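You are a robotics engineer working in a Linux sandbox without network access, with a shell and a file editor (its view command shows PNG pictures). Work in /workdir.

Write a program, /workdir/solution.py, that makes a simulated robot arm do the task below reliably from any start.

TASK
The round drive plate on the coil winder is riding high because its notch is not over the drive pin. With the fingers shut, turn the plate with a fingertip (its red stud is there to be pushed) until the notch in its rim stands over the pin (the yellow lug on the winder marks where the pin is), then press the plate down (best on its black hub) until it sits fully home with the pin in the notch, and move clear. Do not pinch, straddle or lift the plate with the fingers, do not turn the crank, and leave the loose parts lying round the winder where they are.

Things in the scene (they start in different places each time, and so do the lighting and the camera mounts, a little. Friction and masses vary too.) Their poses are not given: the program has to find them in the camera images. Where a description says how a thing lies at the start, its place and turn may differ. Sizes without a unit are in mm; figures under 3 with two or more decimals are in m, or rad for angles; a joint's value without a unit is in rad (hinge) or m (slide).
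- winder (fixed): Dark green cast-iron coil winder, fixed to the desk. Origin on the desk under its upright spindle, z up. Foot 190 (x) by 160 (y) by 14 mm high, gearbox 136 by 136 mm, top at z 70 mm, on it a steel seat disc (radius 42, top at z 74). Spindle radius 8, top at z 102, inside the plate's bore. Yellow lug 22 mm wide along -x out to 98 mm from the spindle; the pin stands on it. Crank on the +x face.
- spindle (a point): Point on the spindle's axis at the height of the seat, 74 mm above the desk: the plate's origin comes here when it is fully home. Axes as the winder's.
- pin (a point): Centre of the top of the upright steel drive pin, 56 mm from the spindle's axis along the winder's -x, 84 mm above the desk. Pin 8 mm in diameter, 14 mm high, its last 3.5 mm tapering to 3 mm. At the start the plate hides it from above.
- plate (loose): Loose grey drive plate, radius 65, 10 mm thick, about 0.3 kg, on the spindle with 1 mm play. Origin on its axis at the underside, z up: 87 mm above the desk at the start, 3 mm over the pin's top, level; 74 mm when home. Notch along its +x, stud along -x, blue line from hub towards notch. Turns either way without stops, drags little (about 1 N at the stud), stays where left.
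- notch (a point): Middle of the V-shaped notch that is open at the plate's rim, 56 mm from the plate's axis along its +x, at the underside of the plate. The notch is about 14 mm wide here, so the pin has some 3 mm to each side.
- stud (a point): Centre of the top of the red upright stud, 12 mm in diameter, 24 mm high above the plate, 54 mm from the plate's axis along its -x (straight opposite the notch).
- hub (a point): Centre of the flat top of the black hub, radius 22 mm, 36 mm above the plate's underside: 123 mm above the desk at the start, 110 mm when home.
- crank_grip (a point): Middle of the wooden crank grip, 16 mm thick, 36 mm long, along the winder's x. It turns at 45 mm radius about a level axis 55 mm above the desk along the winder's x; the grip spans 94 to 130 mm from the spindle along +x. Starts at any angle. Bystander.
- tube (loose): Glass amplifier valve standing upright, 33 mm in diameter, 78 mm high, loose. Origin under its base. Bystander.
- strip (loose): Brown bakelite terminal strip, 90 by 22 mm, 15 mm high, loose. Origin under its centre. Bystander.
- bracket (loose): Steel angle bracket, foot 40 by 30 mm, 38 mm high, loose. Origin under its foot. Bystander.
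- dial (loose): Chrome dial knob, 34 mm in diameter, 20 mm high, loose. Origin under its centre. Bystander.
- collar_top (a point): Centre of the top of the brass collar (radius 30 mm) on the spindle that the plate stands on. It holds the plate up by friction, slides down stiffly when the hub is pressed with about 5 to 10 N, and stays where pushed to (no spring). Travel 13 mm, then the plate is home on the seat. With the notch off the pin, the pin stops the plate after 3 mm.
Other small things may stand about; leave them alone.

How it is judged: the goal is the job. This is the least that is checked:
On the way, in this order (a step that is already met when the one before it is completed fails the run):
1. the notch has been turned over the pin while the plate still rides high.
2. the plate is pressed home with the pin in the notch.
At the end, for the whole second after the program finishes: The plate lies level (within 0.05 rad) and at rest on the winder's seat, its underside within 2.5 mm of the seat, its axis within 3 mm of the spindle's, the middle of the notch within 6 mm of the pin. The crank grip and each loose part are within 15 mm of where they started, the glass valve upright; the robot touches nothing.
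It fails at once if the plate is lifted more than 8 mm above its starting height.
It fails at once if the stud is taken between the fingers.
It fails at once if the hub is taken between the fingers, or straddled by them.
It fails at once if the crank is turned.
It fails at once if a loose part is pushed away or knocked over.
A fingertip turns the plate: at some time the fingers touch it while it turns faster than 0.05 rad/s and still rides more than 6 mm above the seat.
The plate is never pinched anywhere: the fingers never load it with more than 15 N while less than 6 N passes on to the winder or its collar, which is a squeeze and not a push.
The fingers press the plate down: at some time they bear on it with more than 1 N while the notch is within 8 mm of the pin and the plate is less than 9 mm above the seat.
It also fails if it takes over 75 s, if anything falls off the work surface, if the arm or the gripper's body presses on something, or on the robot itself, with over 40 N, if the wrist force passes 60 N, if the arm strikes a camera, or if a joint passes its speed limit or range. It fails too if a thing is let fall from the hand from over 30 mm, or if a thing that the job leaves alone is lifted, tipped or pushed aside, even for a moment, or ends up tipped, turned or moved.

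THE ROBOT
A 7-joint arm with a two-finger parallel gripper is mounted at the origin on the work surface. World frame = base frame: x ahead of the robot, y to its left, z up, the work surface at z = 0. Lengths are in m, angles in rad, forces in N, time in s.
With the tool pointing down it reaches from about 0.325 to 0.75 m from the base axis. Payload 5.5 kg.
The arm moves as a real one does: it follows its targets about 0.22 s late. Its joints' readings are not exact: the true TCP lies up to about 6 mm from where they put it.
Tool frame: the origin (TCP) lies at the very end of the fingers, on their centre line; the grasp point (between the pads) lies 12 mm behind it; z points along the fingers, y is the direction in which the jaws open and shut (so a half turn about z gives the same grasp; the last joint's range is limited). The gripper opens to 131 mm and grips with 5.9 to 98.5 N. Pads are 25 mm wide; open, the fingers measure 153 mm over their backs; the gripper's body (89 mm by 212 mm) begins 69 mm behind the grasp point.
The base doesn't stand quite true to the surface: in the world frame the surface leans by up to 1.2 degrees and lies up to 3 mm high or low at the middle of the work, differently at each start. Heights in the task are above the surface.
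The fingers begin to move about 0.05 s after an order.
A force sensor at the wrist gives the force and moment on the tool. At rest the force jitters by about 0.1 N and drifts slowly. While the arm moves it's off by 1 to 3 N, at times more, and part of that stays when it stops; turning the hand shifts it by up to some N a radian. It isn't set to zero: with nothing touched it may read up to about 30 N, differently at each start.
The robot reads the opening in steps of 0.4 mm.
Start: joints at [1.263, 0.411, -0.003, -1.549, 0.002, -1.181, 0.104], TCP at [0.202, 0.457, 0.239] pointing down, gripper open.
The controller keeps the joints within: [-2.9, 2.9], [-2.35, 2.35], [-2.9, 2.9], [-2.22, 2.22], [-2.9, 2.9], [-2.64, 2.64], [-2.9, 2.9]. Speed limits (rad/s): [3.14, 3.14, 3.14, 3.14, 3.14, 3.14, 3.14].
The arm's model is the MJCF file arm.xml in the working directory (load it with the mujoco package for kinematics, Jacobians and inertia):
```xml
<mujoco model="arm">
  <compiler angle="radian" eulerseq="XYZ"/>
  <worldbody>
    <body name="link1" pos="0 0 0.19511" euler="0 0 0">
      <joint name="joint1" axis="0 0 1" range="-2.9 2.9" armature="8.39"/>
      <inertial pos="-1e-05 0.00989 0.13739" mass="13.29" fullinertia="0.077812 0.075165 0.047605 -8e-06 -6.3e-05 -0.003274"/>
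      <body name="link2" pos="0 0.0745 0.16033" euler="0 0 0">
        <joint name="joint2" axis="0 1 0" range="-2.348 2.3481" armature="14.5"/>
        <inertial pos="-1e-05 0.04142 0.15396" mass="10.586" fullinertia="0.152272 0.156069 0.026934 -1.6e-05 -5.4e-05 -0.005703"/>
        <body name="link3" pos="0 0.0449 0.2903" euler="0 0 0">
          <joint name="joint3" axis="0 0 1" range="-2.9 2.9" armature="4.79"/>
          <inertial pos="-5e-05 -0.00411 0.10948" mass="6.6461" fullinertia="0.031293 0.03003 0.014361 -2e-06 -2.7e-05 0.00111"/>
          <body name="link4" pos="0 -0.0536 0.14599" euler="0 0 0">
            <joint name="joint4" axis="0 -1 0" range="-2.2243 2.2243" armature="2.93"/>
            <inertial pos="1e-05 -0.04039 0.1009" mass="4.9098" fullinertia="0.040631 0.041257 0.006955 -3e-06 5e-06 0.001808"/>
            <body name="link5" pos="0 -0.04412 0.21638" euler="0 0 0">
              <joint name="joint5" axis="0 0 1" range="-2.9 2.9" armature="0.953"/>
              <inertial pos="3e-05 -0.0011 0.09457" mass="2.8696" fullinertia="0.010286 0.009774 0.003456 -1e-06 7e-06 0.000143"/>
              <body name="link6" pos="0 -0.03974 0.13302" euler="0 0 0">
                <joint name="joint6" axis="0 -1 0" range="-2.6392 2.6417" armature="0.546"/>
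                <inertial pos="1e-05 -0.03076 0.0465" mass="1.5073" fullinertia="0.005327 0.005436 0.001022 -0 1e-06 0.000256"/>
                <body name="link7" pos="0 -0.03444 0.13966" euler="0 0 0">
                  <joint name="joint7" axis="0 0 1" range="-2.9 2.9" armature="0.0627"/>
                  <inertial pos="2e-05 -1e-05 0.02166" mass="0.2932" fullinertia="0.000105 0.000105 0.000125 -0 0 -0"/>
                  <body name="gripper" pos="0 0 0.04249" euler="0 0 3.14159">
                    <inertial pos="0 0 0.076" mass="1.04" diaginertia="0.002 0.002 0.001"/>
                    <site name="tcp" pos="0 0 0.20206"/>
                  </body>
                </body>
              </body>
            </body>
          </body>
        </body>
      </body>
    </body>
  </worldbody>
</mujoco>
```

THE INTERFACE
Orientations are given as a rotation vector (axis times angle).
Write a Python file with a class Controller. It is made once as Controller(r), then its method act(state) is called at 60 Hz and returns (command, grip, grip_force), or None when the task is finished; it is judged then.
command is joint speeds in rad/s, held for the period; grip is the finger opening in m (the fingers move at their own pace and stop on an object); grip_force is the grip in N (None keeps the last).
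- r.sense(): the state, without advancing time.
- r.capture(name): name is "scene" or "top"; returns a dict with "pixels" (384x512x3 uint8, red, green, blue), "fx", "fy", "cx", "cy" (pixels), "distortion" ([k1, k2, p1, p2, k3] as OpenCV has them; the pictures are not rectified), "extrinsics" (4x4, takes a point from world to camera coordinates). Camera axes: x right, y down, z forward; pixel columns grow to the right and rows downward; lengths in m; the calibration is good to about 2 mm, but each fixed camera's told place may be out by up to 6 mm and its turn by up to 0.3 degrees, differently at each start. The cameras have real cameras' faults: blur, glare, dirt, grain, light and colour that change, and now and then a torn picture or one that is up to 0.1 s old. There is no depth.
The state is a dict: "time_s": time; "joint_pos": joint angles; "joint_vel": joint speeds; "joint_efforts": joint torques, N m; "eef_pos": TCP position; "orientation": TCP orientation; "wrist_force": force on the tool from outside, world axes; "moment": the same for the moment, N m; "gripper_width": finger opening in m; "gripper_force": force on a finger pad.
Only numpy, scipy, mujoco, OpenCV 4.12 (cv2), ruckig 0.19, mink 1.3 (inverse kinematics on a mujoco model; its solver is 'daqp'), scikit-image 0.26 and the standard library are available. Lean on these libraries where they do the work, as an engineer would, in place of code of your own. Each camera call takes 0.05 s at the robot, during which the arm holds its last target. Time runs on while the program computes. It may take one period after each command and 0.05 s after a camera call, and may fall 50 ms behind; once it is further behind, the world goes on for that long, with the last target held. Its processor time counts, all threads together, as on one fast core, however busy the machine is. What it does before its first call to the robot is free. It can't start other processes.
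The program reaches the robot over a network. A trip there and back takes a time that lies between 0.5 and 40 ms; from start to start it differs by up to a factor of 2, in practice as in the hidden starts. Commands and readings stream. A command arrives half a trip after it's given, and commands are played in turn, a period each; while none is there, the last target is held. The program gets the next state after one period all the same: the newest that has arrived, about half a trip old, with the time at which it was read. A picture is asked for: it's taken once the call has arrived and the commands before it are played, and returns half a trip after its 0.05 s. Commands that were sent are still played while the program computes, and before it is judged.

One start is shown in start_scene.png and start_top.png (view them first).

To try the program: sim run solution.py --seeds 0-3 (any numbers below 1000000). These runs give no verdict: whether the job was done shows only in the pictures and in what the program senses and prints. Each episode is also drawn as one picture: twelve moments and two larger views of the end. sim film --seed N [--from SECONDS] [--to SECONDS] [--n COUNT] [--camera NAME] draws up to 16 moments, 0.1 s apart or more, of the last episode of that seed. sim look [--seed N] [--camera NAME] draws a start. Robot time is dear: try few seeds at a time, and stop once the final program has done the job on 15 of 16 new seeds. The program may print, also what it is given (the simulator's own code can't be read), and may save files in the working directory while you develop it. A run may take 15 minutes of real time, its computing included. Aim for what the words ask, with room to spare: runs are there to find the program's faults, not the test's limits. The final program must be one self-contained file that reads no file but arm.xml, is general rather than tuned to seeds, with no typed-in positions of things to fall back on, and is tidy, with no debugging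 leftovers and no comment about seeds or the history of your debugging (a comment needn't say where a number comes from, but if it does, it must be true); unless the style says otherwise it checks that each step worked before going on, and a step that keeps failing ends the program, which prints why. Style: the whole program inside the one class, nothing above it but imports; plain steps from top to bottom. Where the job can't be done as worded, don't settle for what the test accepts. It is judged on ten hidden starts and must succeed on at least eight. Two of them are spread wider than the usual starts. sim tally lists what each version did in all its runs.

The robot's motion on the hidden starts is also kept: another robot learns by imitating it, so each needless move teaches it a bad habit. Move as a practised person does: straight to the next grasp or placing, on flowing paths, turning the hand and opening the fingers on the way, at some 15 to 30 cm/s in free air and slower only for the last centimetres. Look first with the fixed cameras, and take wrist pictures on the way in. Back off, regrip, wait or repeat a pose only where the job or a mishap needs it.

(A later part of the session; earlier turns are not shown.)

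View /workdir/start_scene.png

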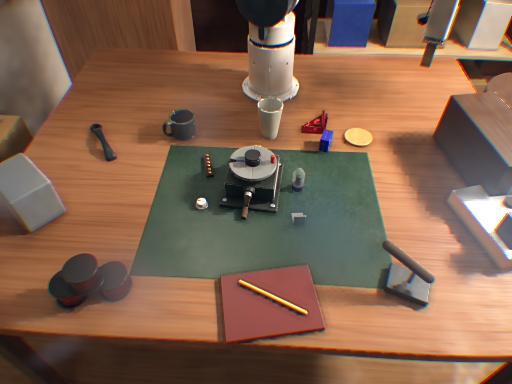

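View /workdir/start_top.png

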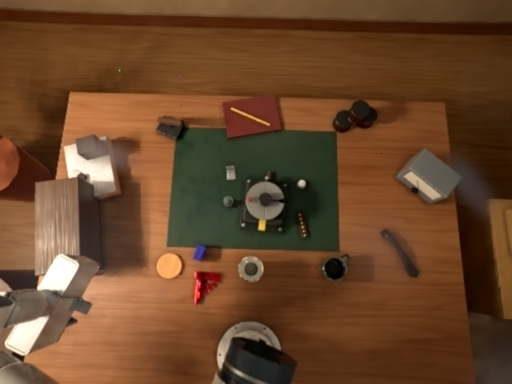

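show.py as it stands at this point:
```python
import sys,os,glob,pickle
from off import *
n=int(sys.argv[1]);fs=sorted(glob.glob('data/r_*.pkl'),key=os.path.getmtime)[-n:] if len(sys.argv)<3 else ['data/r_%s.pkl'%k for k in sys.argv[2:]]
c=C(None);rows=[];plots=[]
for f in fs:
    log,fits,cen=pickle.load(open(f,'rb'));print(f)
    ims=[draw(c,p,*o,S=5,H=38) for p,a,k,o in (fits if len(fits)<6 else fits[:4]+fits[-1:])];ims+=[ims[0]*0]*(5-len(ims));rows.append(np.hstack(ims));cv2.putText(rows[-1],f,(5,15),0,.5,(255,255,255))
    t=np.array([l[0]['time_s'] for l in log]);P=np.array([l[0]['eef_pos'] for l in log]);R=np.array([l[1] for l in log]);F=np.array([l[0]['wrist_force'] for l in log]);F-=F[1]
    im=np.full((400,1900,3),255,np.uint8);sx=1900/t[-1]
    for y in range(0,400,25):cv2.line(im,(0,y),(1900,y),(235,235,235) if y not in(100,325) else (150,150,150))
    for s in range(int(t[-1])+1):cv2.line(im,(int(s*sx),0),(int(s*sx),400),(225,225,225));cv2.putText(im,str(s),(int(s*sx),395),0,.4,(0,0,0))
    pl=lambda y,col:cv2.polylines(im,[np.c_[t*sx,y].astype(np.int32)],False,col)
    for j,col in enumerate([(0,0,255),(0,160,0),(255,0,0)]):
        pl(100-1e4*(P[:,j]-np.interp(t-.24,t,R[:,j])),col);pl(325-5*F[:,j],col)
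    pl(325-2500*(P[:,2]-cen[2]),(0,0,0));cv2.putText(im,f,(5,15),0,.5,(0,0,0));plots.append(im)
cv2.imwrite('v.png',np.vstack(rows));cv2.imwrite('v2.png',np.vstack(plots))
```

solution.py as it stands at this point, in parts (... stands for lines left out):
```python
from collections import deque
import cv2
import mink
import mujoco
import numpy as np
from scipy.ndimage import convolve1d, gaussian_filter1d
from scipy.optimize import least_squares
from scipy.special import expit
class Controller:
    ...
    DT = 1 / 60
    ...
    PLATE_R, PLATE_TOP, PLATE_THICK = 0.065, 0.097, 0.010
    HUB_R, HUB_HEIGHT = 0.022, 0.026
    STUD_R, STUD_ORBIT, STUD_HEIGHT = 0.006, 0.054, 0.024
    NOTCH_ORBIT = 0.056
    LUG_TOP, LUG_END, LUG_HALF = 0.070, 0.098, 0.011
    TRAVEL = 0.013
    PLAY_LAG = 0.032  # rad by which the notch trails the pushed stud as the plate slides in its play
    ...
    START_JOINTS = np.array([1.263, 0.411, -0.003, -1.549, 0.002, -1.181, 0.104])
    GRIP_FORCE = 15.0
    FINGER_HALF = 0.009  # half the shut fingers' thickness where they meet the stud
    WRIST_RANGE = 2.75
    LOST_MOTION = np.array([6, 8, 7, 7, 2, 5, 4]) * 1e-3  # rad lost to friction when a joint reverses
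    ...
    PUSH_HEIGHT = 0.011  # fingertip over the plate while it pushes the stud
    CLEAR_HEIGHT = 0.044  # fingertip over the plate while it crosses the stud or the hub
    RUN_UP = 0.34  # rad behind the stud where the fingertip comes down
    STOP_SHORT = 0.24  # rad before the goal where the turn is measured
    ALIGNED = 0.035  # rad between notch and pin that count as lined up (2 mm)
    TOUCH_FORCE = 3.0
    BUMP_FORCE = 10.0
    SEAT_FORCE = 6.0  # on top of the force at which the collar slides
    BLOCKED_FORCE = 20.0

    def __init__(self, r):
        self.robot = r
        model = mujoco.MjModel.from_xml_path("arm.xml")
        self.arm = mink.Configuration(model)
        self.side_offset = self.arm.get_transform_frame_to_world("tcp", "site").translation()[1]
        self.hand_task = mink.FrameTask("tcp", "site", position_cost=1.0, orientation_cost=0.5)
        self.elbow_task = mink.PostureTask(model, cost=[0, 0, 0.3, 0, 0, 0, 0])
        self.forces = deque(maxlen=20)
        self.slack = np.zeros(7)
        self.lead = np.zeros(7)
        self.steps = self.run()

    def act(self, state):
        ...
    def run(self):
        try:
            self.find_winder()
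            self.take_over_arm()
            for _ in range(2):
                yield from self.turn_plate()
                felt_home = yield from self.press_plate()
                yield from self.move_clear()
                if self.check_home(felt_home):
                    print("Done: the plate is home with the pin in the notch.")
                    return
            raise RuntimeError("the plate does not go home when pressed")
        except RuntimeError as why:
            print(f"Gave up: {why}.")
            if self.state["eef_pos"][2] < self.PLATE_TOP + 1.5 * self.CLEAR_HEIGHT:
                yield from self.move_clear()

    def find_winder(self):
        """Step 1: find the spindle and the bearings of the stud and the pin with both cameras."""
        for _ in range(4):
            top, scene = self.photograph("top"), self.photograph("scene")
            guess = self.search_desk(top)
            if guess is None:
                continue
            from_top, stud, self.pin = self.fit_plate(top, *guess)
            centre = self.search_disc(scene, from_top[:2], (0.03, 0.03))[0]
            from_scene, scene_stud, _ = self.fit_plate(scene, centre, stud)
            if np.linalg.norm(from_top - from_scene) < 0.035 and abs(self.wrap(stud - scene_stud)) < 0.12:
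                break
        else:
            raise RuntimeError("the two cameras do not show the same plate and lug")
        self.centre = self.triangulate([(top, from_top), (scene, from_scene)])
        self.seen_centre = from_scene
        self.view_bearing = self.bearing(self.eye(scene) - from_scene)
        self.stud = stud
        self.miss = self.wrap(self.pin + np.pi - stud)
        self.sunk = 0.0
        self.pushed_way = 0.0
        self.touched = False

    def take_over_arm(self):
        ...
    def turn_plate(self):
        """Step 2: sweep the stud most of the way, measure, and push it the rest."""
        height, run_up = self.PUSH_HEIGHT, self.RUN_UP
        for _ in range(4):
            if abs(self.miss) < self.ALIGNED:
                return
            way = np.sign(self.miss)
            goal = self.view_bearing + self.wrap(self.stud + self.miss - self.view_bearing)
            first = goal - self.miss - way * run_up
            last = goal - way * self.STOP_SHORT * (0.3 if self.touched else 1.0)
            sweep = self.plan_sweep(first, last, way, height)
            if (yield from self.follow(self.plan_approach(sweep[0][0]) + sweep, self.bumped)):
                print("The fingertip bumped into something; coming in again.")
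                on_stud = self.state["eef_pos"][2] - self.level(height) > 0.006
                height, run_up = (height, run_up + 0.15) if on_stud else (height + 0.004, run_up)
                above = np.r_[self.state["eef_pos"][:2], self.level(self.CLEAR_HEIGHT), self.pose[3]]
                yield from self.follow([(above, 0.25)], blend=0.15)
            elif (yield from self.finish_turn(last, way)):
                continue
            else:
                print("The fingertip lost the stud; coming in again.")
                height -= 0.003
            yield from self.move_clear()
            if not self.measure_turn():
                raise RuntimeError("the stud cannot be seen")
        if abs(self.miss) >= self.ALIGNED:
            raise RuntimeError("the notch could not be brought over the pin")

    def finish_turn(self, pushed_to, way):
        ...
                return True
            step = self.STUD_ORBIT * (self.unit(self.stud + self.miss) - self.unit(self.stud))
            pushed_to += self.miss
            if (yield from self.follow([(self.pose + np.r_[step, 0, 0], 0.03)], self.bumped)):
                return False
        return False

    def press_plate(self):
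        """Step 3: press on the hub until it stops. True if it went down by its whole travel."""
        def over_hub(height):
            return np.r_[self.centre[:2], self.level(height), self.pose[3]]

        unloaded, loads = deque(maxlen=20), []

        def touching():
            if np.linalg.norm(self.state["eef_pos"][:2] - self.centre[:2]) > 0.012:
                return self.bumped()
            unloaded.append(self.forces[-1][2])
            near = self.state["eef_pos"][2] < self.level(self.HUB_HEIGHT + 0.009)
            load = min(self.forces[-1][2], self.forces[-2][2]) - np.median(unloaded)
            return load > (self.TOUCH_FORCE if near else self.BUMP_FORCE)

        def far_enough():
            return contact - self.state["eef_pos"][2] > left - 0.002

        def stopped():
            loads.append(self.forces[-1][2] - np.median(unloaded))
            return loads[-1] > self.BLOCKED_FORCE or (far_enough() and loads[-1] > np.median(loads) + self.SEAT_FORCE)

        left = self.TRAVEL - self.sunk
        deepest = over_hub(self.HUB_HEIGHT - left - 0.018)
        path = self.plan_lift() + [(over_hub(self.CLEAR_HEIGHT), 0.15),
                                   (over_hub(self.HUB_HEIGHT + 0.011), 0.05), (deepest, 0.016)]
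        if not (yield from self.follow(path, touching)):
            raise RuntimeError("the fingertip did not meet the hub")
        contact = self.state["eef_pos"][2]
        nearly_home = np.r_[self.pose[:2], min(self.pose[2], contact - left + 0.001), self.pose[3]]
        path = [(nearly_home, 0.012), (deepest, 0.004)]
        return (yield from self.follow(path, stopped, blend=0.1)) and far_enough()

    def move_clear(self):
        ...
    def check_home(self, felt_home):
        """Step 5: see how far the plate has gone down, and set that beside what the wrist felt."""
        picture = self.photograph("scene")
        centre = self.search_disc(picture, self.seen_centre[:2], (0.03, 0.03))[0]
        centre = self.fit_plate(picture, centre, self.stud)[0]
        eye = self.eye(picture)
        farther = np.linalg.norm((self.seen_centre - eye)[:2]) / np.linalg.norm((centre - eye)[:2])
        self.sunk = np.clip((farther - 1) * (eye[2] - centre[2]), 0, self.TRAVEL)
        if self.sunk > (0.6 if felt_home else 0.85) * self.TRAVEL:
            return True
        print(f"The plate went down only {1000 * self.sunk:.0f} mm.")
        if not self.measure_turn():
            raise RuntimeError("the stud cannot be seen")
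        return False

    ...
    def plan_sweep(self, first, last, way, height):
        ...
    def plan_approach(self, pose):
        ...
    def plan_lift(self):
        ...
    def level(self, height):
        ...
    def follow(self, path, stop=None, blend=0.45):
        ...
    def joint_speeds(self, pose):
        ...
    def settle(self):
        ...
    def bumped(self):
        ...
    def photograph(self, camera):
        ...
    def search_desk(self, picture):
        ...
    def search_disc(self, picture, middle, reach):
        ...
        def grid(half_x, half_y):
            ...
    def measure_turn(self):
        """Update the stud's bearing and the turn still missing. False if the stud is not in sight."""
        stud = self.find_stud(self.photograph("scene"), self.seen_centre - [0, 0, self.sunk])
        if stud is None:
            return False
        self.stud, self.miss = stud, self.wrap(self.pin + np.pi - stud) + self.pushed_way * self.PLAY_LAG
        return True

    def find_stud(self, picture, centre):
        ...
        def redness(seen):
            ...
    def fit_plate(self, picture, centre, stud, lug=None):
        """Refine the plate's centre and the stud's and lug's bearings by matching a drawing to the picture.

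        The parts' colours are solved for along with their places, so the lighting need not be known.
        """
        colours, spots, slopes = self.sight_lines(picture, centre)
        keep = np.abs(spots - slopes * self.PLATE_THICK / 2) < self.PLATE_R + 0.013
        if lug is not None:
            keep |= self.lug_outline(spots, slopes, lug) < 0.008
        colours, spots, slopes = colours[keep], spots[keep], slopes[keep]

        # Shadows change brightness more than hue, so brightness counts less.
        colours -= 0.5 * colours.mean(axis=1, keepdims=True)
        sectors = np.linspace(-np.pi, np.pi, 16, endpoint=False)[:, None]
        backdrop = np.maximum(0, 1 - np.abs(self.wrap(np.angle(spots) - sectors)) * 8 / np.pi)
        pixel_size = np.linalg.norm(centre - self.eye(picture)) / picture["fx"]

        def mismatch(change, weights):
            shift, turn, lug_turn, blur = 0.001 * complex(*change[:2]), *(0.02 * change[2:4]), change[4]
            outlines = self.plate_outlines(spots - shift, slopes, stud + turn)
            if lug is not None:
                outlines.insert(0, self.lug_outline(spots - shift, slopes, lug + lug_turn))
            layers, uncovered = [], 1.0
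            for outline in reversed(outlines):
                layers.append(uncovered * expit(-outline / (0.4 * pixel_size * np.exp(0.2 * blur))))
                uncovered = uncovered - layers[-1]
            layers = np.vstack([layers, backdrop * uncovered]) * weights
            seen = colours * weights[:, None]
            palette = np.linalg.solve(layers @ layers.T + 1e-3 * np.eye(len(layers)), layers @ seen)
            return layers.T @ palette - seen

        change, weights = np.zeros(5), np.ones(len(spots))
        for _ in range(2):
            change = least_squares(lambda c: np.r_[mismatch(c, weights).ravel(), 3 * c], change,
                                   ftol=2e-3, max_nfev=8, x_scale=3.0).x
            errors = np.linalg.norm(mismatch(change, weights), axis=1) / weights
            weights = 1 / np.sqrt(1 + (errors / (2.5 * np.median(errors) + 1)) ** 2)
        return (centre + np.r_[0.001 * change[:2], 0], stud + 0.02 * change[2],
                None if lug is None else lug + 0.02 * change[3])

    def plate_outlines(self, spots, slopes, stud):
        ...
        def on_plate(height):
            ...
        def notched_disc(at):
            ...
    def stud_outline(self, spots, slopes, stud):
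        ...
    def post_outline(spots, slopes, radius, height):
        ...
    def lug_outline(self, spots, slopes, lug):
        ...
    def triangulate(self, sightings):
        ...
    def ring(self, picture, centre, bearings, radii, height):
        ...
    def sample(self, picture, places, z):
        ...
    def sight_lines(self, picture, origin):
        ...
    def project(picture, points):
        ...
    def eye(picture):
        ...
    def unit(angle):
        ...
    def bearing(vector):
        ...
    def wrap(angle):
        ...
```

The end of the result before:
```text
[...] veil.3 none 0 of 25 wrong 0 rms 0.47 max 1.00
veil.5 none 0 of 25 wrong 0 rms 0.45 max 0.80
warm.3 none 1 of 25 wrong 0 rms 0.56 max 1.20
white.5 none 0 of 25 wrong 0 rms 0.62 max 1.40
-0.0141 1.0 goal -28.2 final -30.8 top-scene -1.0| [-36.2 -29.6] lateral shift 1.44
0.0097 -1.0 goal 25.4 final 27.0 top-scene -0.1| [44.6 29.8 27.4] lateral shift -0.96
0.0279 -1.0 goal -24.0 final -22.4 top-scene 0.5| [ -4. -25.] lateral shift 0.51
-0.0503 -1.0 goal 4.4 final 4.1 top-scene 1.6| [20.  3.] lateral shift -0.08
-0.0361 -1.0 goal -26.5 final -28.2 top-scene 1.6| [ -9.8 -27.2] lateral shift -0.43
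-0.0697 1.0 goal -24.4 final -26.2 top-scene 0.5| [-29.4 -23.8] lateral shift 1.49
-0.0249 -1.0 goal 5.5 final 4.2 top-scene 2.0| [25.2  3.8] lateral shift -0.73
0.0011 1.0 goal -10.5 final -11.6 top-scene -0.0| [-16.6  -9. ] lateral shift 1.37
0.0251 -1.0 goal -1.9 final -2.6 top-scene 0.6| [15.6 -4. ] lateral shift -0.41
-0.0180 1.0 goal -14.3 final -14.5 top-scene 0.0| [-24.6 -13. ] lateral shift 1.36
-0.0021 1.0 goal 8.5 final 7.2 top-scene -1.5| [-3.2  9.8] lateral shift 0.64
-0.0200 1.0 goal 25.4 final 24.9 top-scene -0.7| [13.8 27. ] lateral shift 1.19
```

```bash
cd /workdir; cat solution.py tail.txt > dev.py; for s in 123 128 119; do sim run dev.py --seeds $s | grep -v -e drawn -e '^1 run'; done
cat dev.py - > fault1.py <<'E'
    def finish_turn(s,last,way):
        if not s.touched:
            step=s.STUD_ORBIT*(s.unit(last+way*.45)-s.unit(last)); last+=way*.45
            yield from s.follow([(s.pose+np.r_[step,0,0],.03)])
        return (yield from super().finish_turn(last,way))
E
cat dev.py - > fault2.py <<'E'
    def turn_plate(s):
        d=0 if s.touched else -.25*np.sign(s.miss)
        s.pin+=d; s.miss+=d
        yield from super().turn_plate()
        s.pin-=d
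E
sim run fault1.py --seeds 40; sim run fault2.py --seeds 41; python3 show.py 5
```

View /workdir/v.png

View /workdir/v2.png

```text
seed 123: ran (13.64 s, 0.07 s of it while the program computed)
  peaks (forces smoothed over 0.04 s; joint_speed as a share of its limit): {'wrist_N': 18.01, 'joint_speed': 0.38}
  printed:
    centre [ 0.5065 -0.0398  0.0981] scene-top [-9.5 -4.1  0. ] pin 162.2 stud 100.0 miss -117.8
    t 5.8 stud 3.4 miss -21.24
    t 7.4 stud -20.0 miss 2.16
    press True z err 2.7 centre moved [-2.7 -6.2  0. ]
    sunk 12.6 final miss -0.34
    Done: the plate is home with the pin in the notch.
    key 0.0013
seed 128: ran (13.34 s, 0.05 s of it while the program computed)
  peaks (forces smoothed over 0.04 s; joint_speed as a share of its limit): {'wrist_N': 16.97, 'joint_speed': 0.39}
  printed:
    centre [ 0.5059 -0.0333  0.0967] scene-top [2.6 5.3 0. ] pin 174.5 stud 271.0 miss 83.5
    t 5.6 stud -10.8 miss 5.32
    t 6.8 stud -3.4 miss -2.08
    press True z err 0.8 centre moved [-1.1 -8.1  0. ]
    sunk 12.0 final miss 0.55
    Done: the plate is home with the pin in the notch.
    key -0.0243
seed 119: ran (11.86 s, 0.05 s of it while the program computed)
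  peaks (forces smoothed over 0.04 s; joint_speed as a share of its limit): {'wrist_N': 15.44, 'joint_speed': 0.35}
  printed:
    centre [0.5775 0.1695 0.0978] scene-top [-6.3 -9.8  0. ] pin 158.9 stud 23.0 miss -44.1
    t 4.3 stud -2.8 miss -18.31
    t 5.8 stud -23.4 miss 2.29
    press True z err 1.3 centre moved [-1.7 -3.5  0. ]
    sunk 11.6 final miss 1.95
    Done: the plate is home with the pin in the notch.
    key -0.0671
seed 40: ran (18.59 s)
  peaks (forces smoothed over 0.04 s; joint_speed as a share of its limit): {'wrist_N': 15.92, 'joint_speed': 0.48}
  printed:
    centre [0.5146 0.0772 0.0959] scene-top [9.6 9.3 0. ] pin 155.3 stud 109.3 miss -134.0
    t 6.7 stud -30.8 miss 6.14
    t 9.7 stud -31.4 miss 6.74
    t 11.2 stud -25.8 miss 1.14
    t 12.2 stud -22.6 miss -2.06
    press True z err 3.5 centre moved [-1.9 -1.5  0. ]
    sunk 11.0 final miss 0.29
    Done: the plate is home with the pin in the notch.
    key -0.0134
seed 40 drawn, picture: /workdir/pics/film_21_40.png
1 run
seed 41: ran (13.73 s, 0.05 s of it while the program computed)
  peaks (forces smoothed over 0.04 s; joint_speed as a share of its limit): {'wrist_N': 29.44, 'joint_speed': 0.43}
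  printed:
    centre [0.555  0.1202 0.0967] scene-top [ 2.9 -1.9  0. ] pin 198.6 stud 227.9 miss 150.7
    t 6.6 stud -2.8 miss 7.10
    t 8.0 stud 6.4 miss -2.10
    press False z err 6.3 centre moved [ 0.3 -6.5  0. ]
    sunk 11.3 final miss 15.69
    Done: the plate is home with the pin in the notch.
    key -0.0165
seed 41 drawn, picture: /workdir/pics/film_22_41.png
1 run
data/r_0.0013.pkl
data/r_-0.0243.pkl
data/r_-0.0671.pkl
data/r_-0.0134.pkl
data/r_-0.0165.pkl
```

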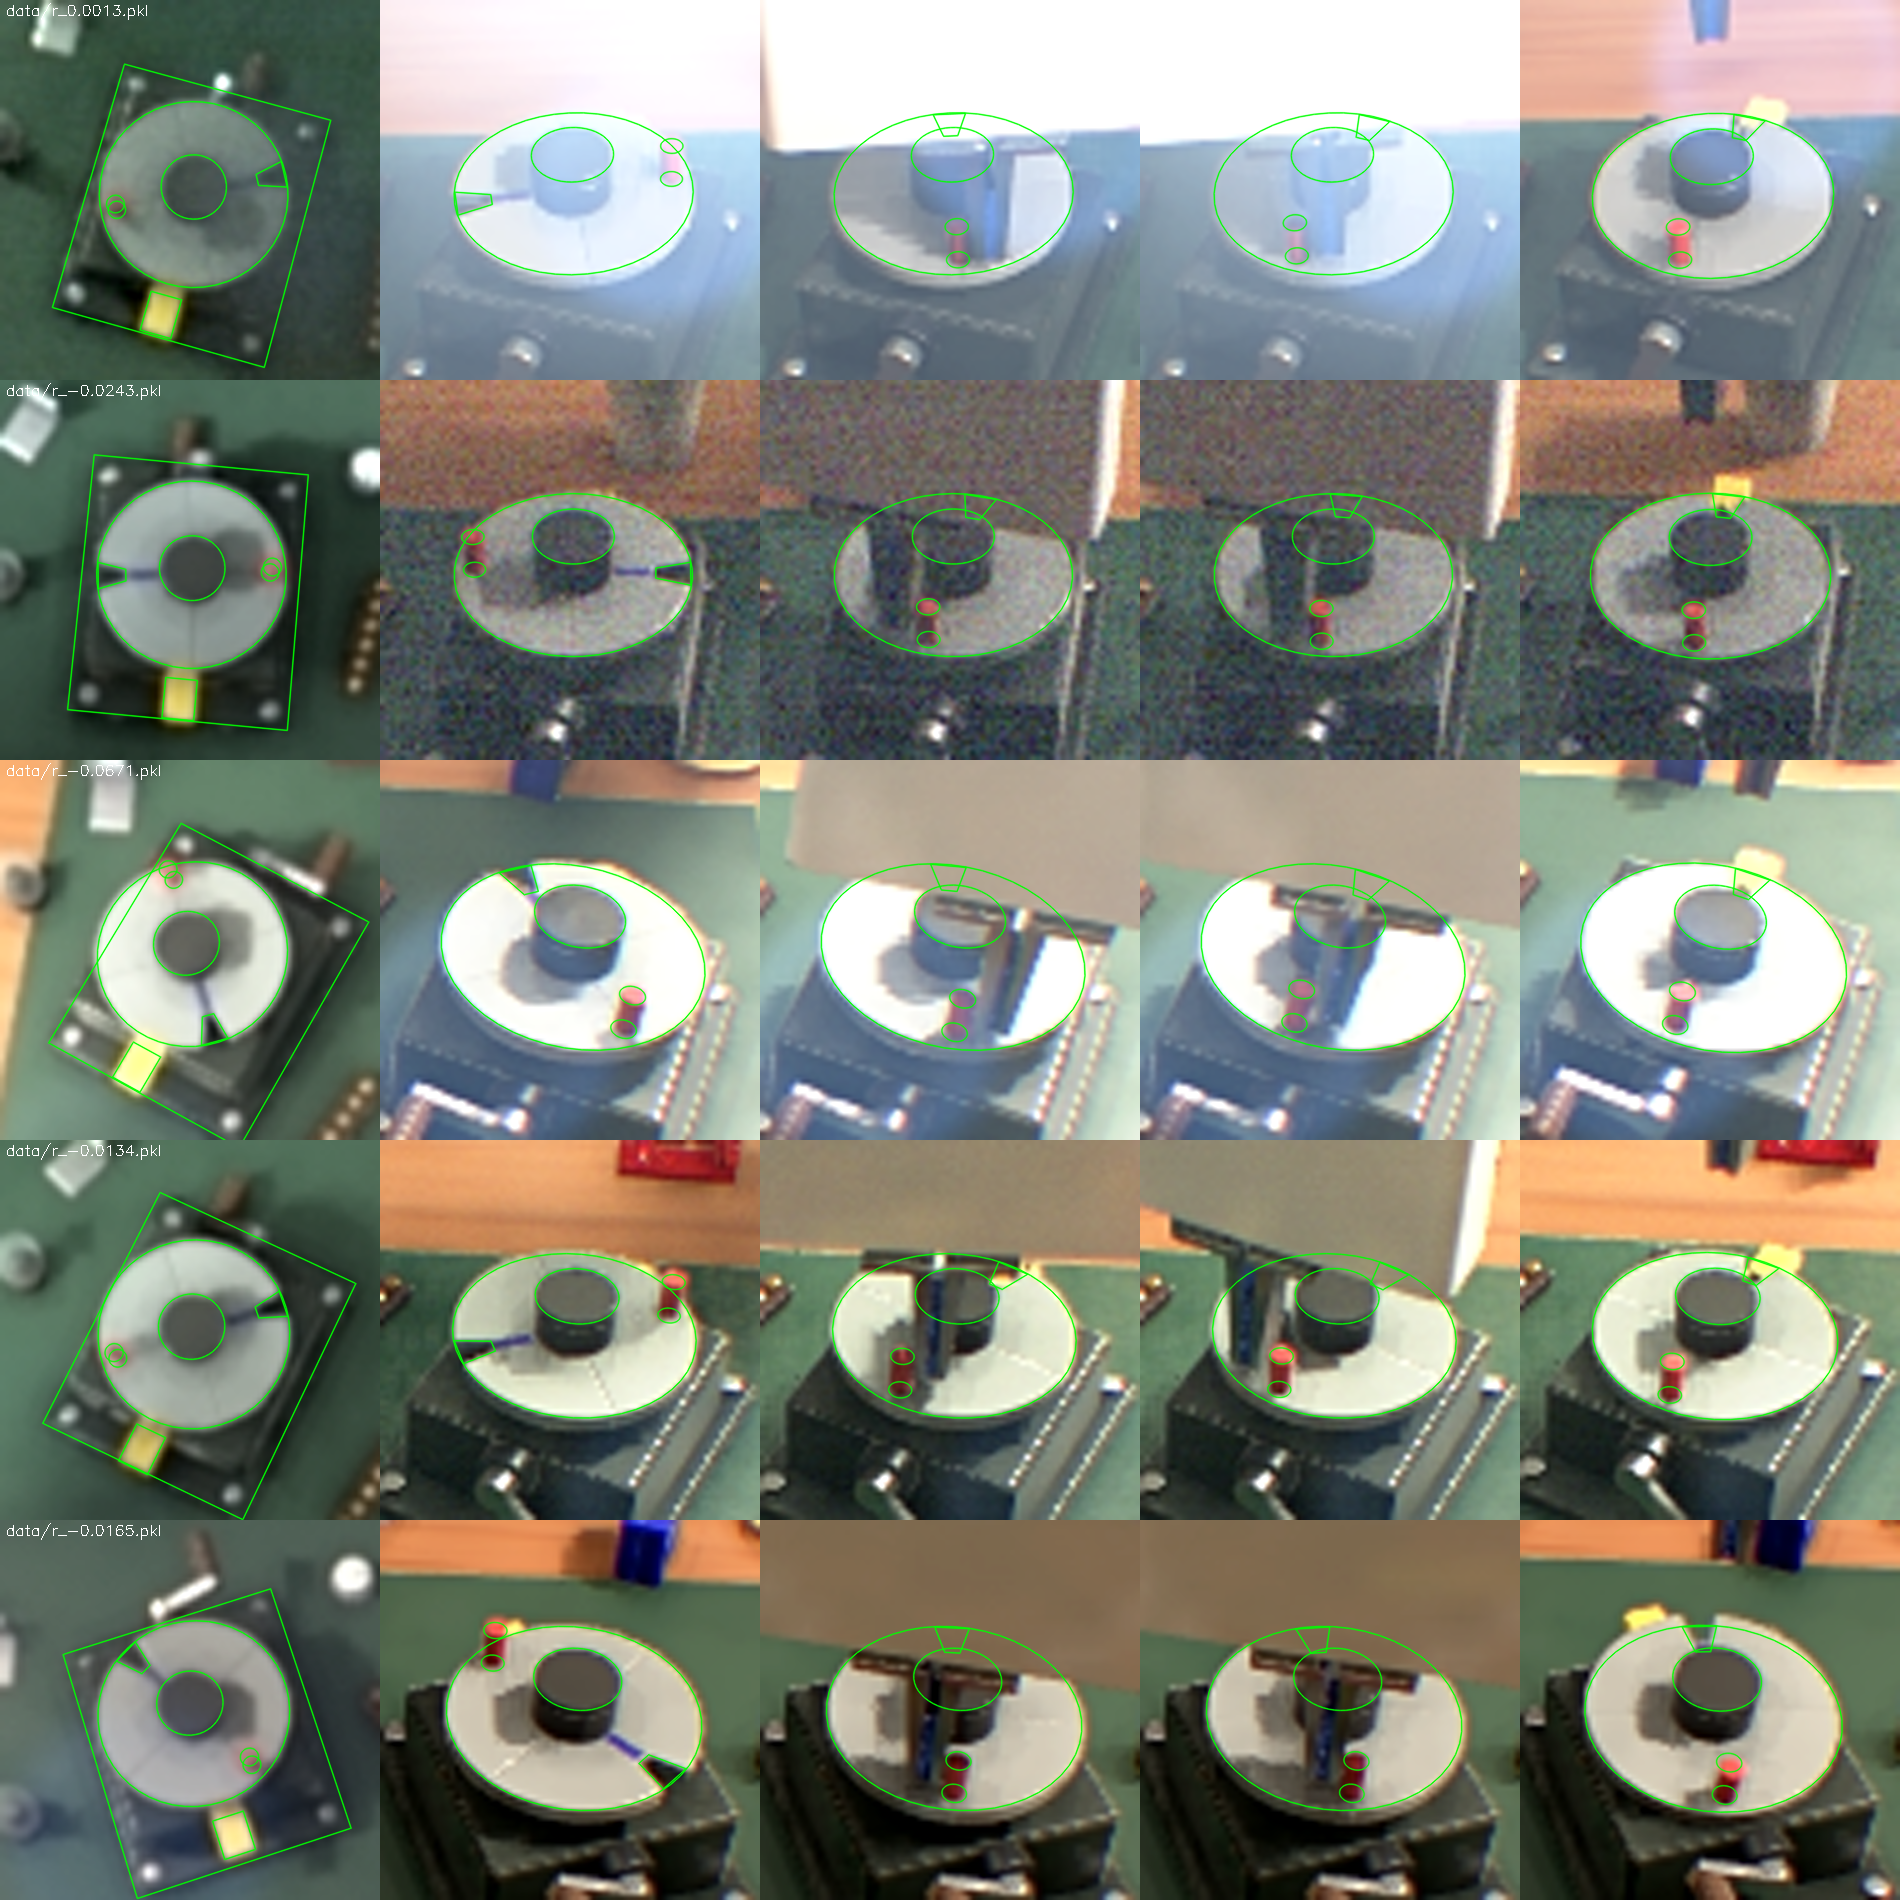

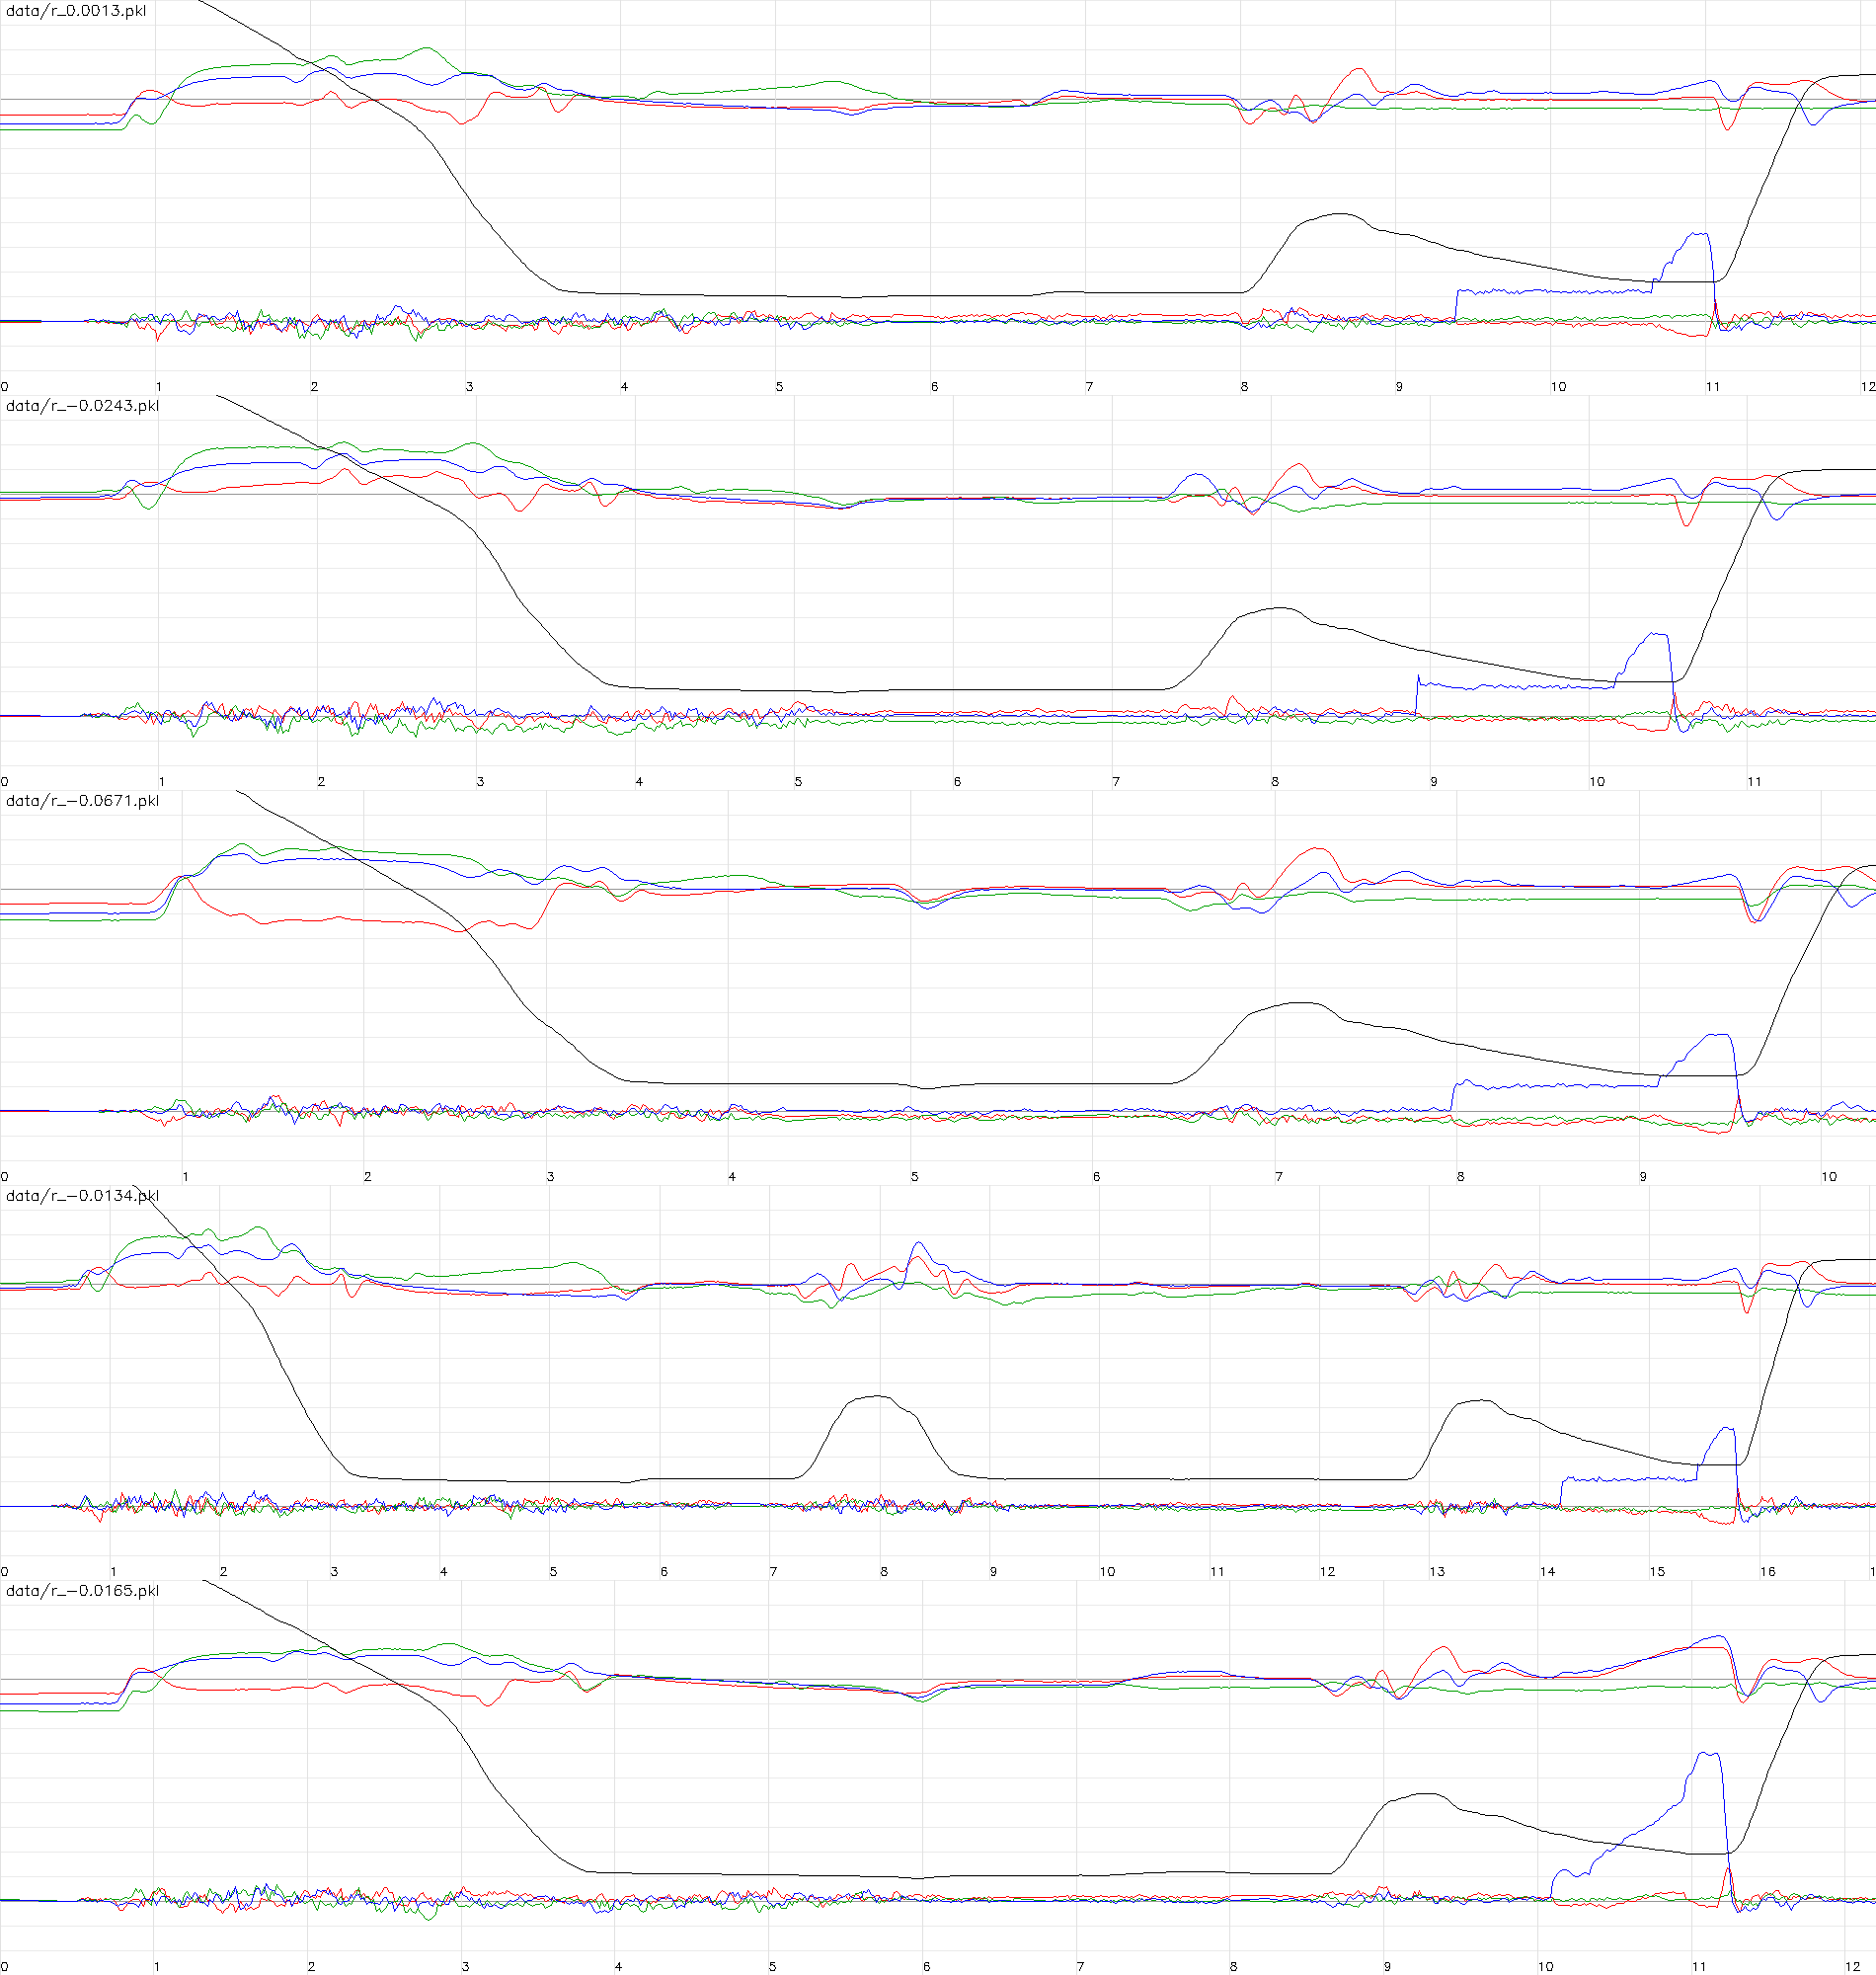

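```bash
cd /workdir; python3 - <<'E'
s=open('solution.py').read()
def rep(a,b):
    global s
    assert s.count(a)==1,a
    s=s.replace(a,b)
def block(a,b,new):
    global s
    i=s.index(a);j=s.index(b,i);s=s[:i]+new+s[j:]
block("    SEAT_FORCE =","\n    def __init__","    STOP_FORCES = (4.0, 9.0)  # N above the collar's sliding force that end the first and the second press\n")
rep("            for _ in range(2):\n                yield from self.turn","            for stop_force in self.STOP_FORCES:\n                yield from self.turn")
rep("self.press_plate()","self.press_plate(stop_force)");rep("def press_plate(self)","def press_plate(self, stop_force)")
rep("press on the hub until it stops.","press on the hub until it resists.")
block("        def far_enough","        left = ",'''        def resisting():
            loads.append(self.forces[-1][2])
            sliding = min(np.median(loads[:12]), np.median(unloaded) + self.BUMP_FORCE)
            return min(loads[-2:]) > sliding + stop_force

''')
rep("        return (yield from self.follow(path, stopped, blend=0.1)) and far_enough()\n",'''        stopped = yield from self.follow(path, resisting, blend=0.1)
        return stopped and contact - self.state["eef_pos"][2] > left - 0.002
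''')
rep("see how far the plate has gone down, and set that beside what the wrist felt.","the plate is home if the wrist felt it seat and the camera shows it down and lined up.")
rep("centre = self.fit_plate(picture, centre, self.stud)[0]","centre, stud, _ = self.fit_plate(picture, centre, self.stud)\n        off_pin = self.NOTCH_ORBIT * abs(self.wrap(self.pin + np.pi - stud))")
rep("if self.sunk > (0.6 if felt_home else 0.85) * self.TRAVEL:","if felt_home and self.sunk > 0.7 * self.TRAVEL and off_pin < 0.005:")
rep('f"The plate went down only {1000 * self.sunk:.0f} mm."','f"Not home: the plate is {1000 * self.sunk:.0f} mm down, the notch {1000 * off_pin:.0f} mm off the pin."')
rep("            elif (yield from self.finish_turn(last, way)):\n                continue\n","            elif (yield from self.finish_turn(last, way)):\n                continue  # lined up, or past the pin and to be pushed back\n")
rep("self.stud, self.miss = stud, self.wrap(","self.stud = stud\n        self.miss = self.wrap(")
open('solution.py','w').write(s)
E
sed -i 's/def press_plate(s):/def press_plate(s,f):/; s/super().press_plate()/super().press_plate(f)/' tail.txt; cat solution.py tail.txt > dev.py; tail -5 fault2.py > f.txt; cat dev.py f.txt > fault2.py; sim run fault2.py --seeds 41; python3 show.py 1; cp $(ls -t pics/film_*_41.png | head -1) f.png
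```

View /workdir/v2.png

View /workdir/f.png

```text
seed 41: ran (20.58 s)
  peaks (forces smoothed over 0.04 s; joint_speed as a share of its limit): {'wrist_N': 20.55, 'joint_speed': 0.43}
  printed:
    centre [0.555  0.1202 0.0967] scene-top [ 2.9 -1.9  0. ] pin 198.6 stud 227.9 miss 150.7
    t 6.5 stud -2.8 miss 7.10
    t 8.0 stud 6.4 miss -2.10
    press False z err 10.4 centre moved [ 0.3 -6.5  0. ]
    Not home: the plate is 5 mm down, the notch 14 mm off the pin.
    t 11.4 stud 6.0 miss 12.62
    sunk 4.8 final miss 12.62
    t 14.1 stud 18.2 miss 0.42
    t 15.0 stud 21.0 miss -2.38
    press True z err 1.2 centre moved [ 1.1 -8.6  0. ]
    sunk 11.9 final miss 0.42
    Done: the plate is home with the pin in the notch.
    key -0.0165
seed 41 drawn, picture: /workdir/pics/film_23_41.png
1 run
data/r_-0.0165.pkl
```

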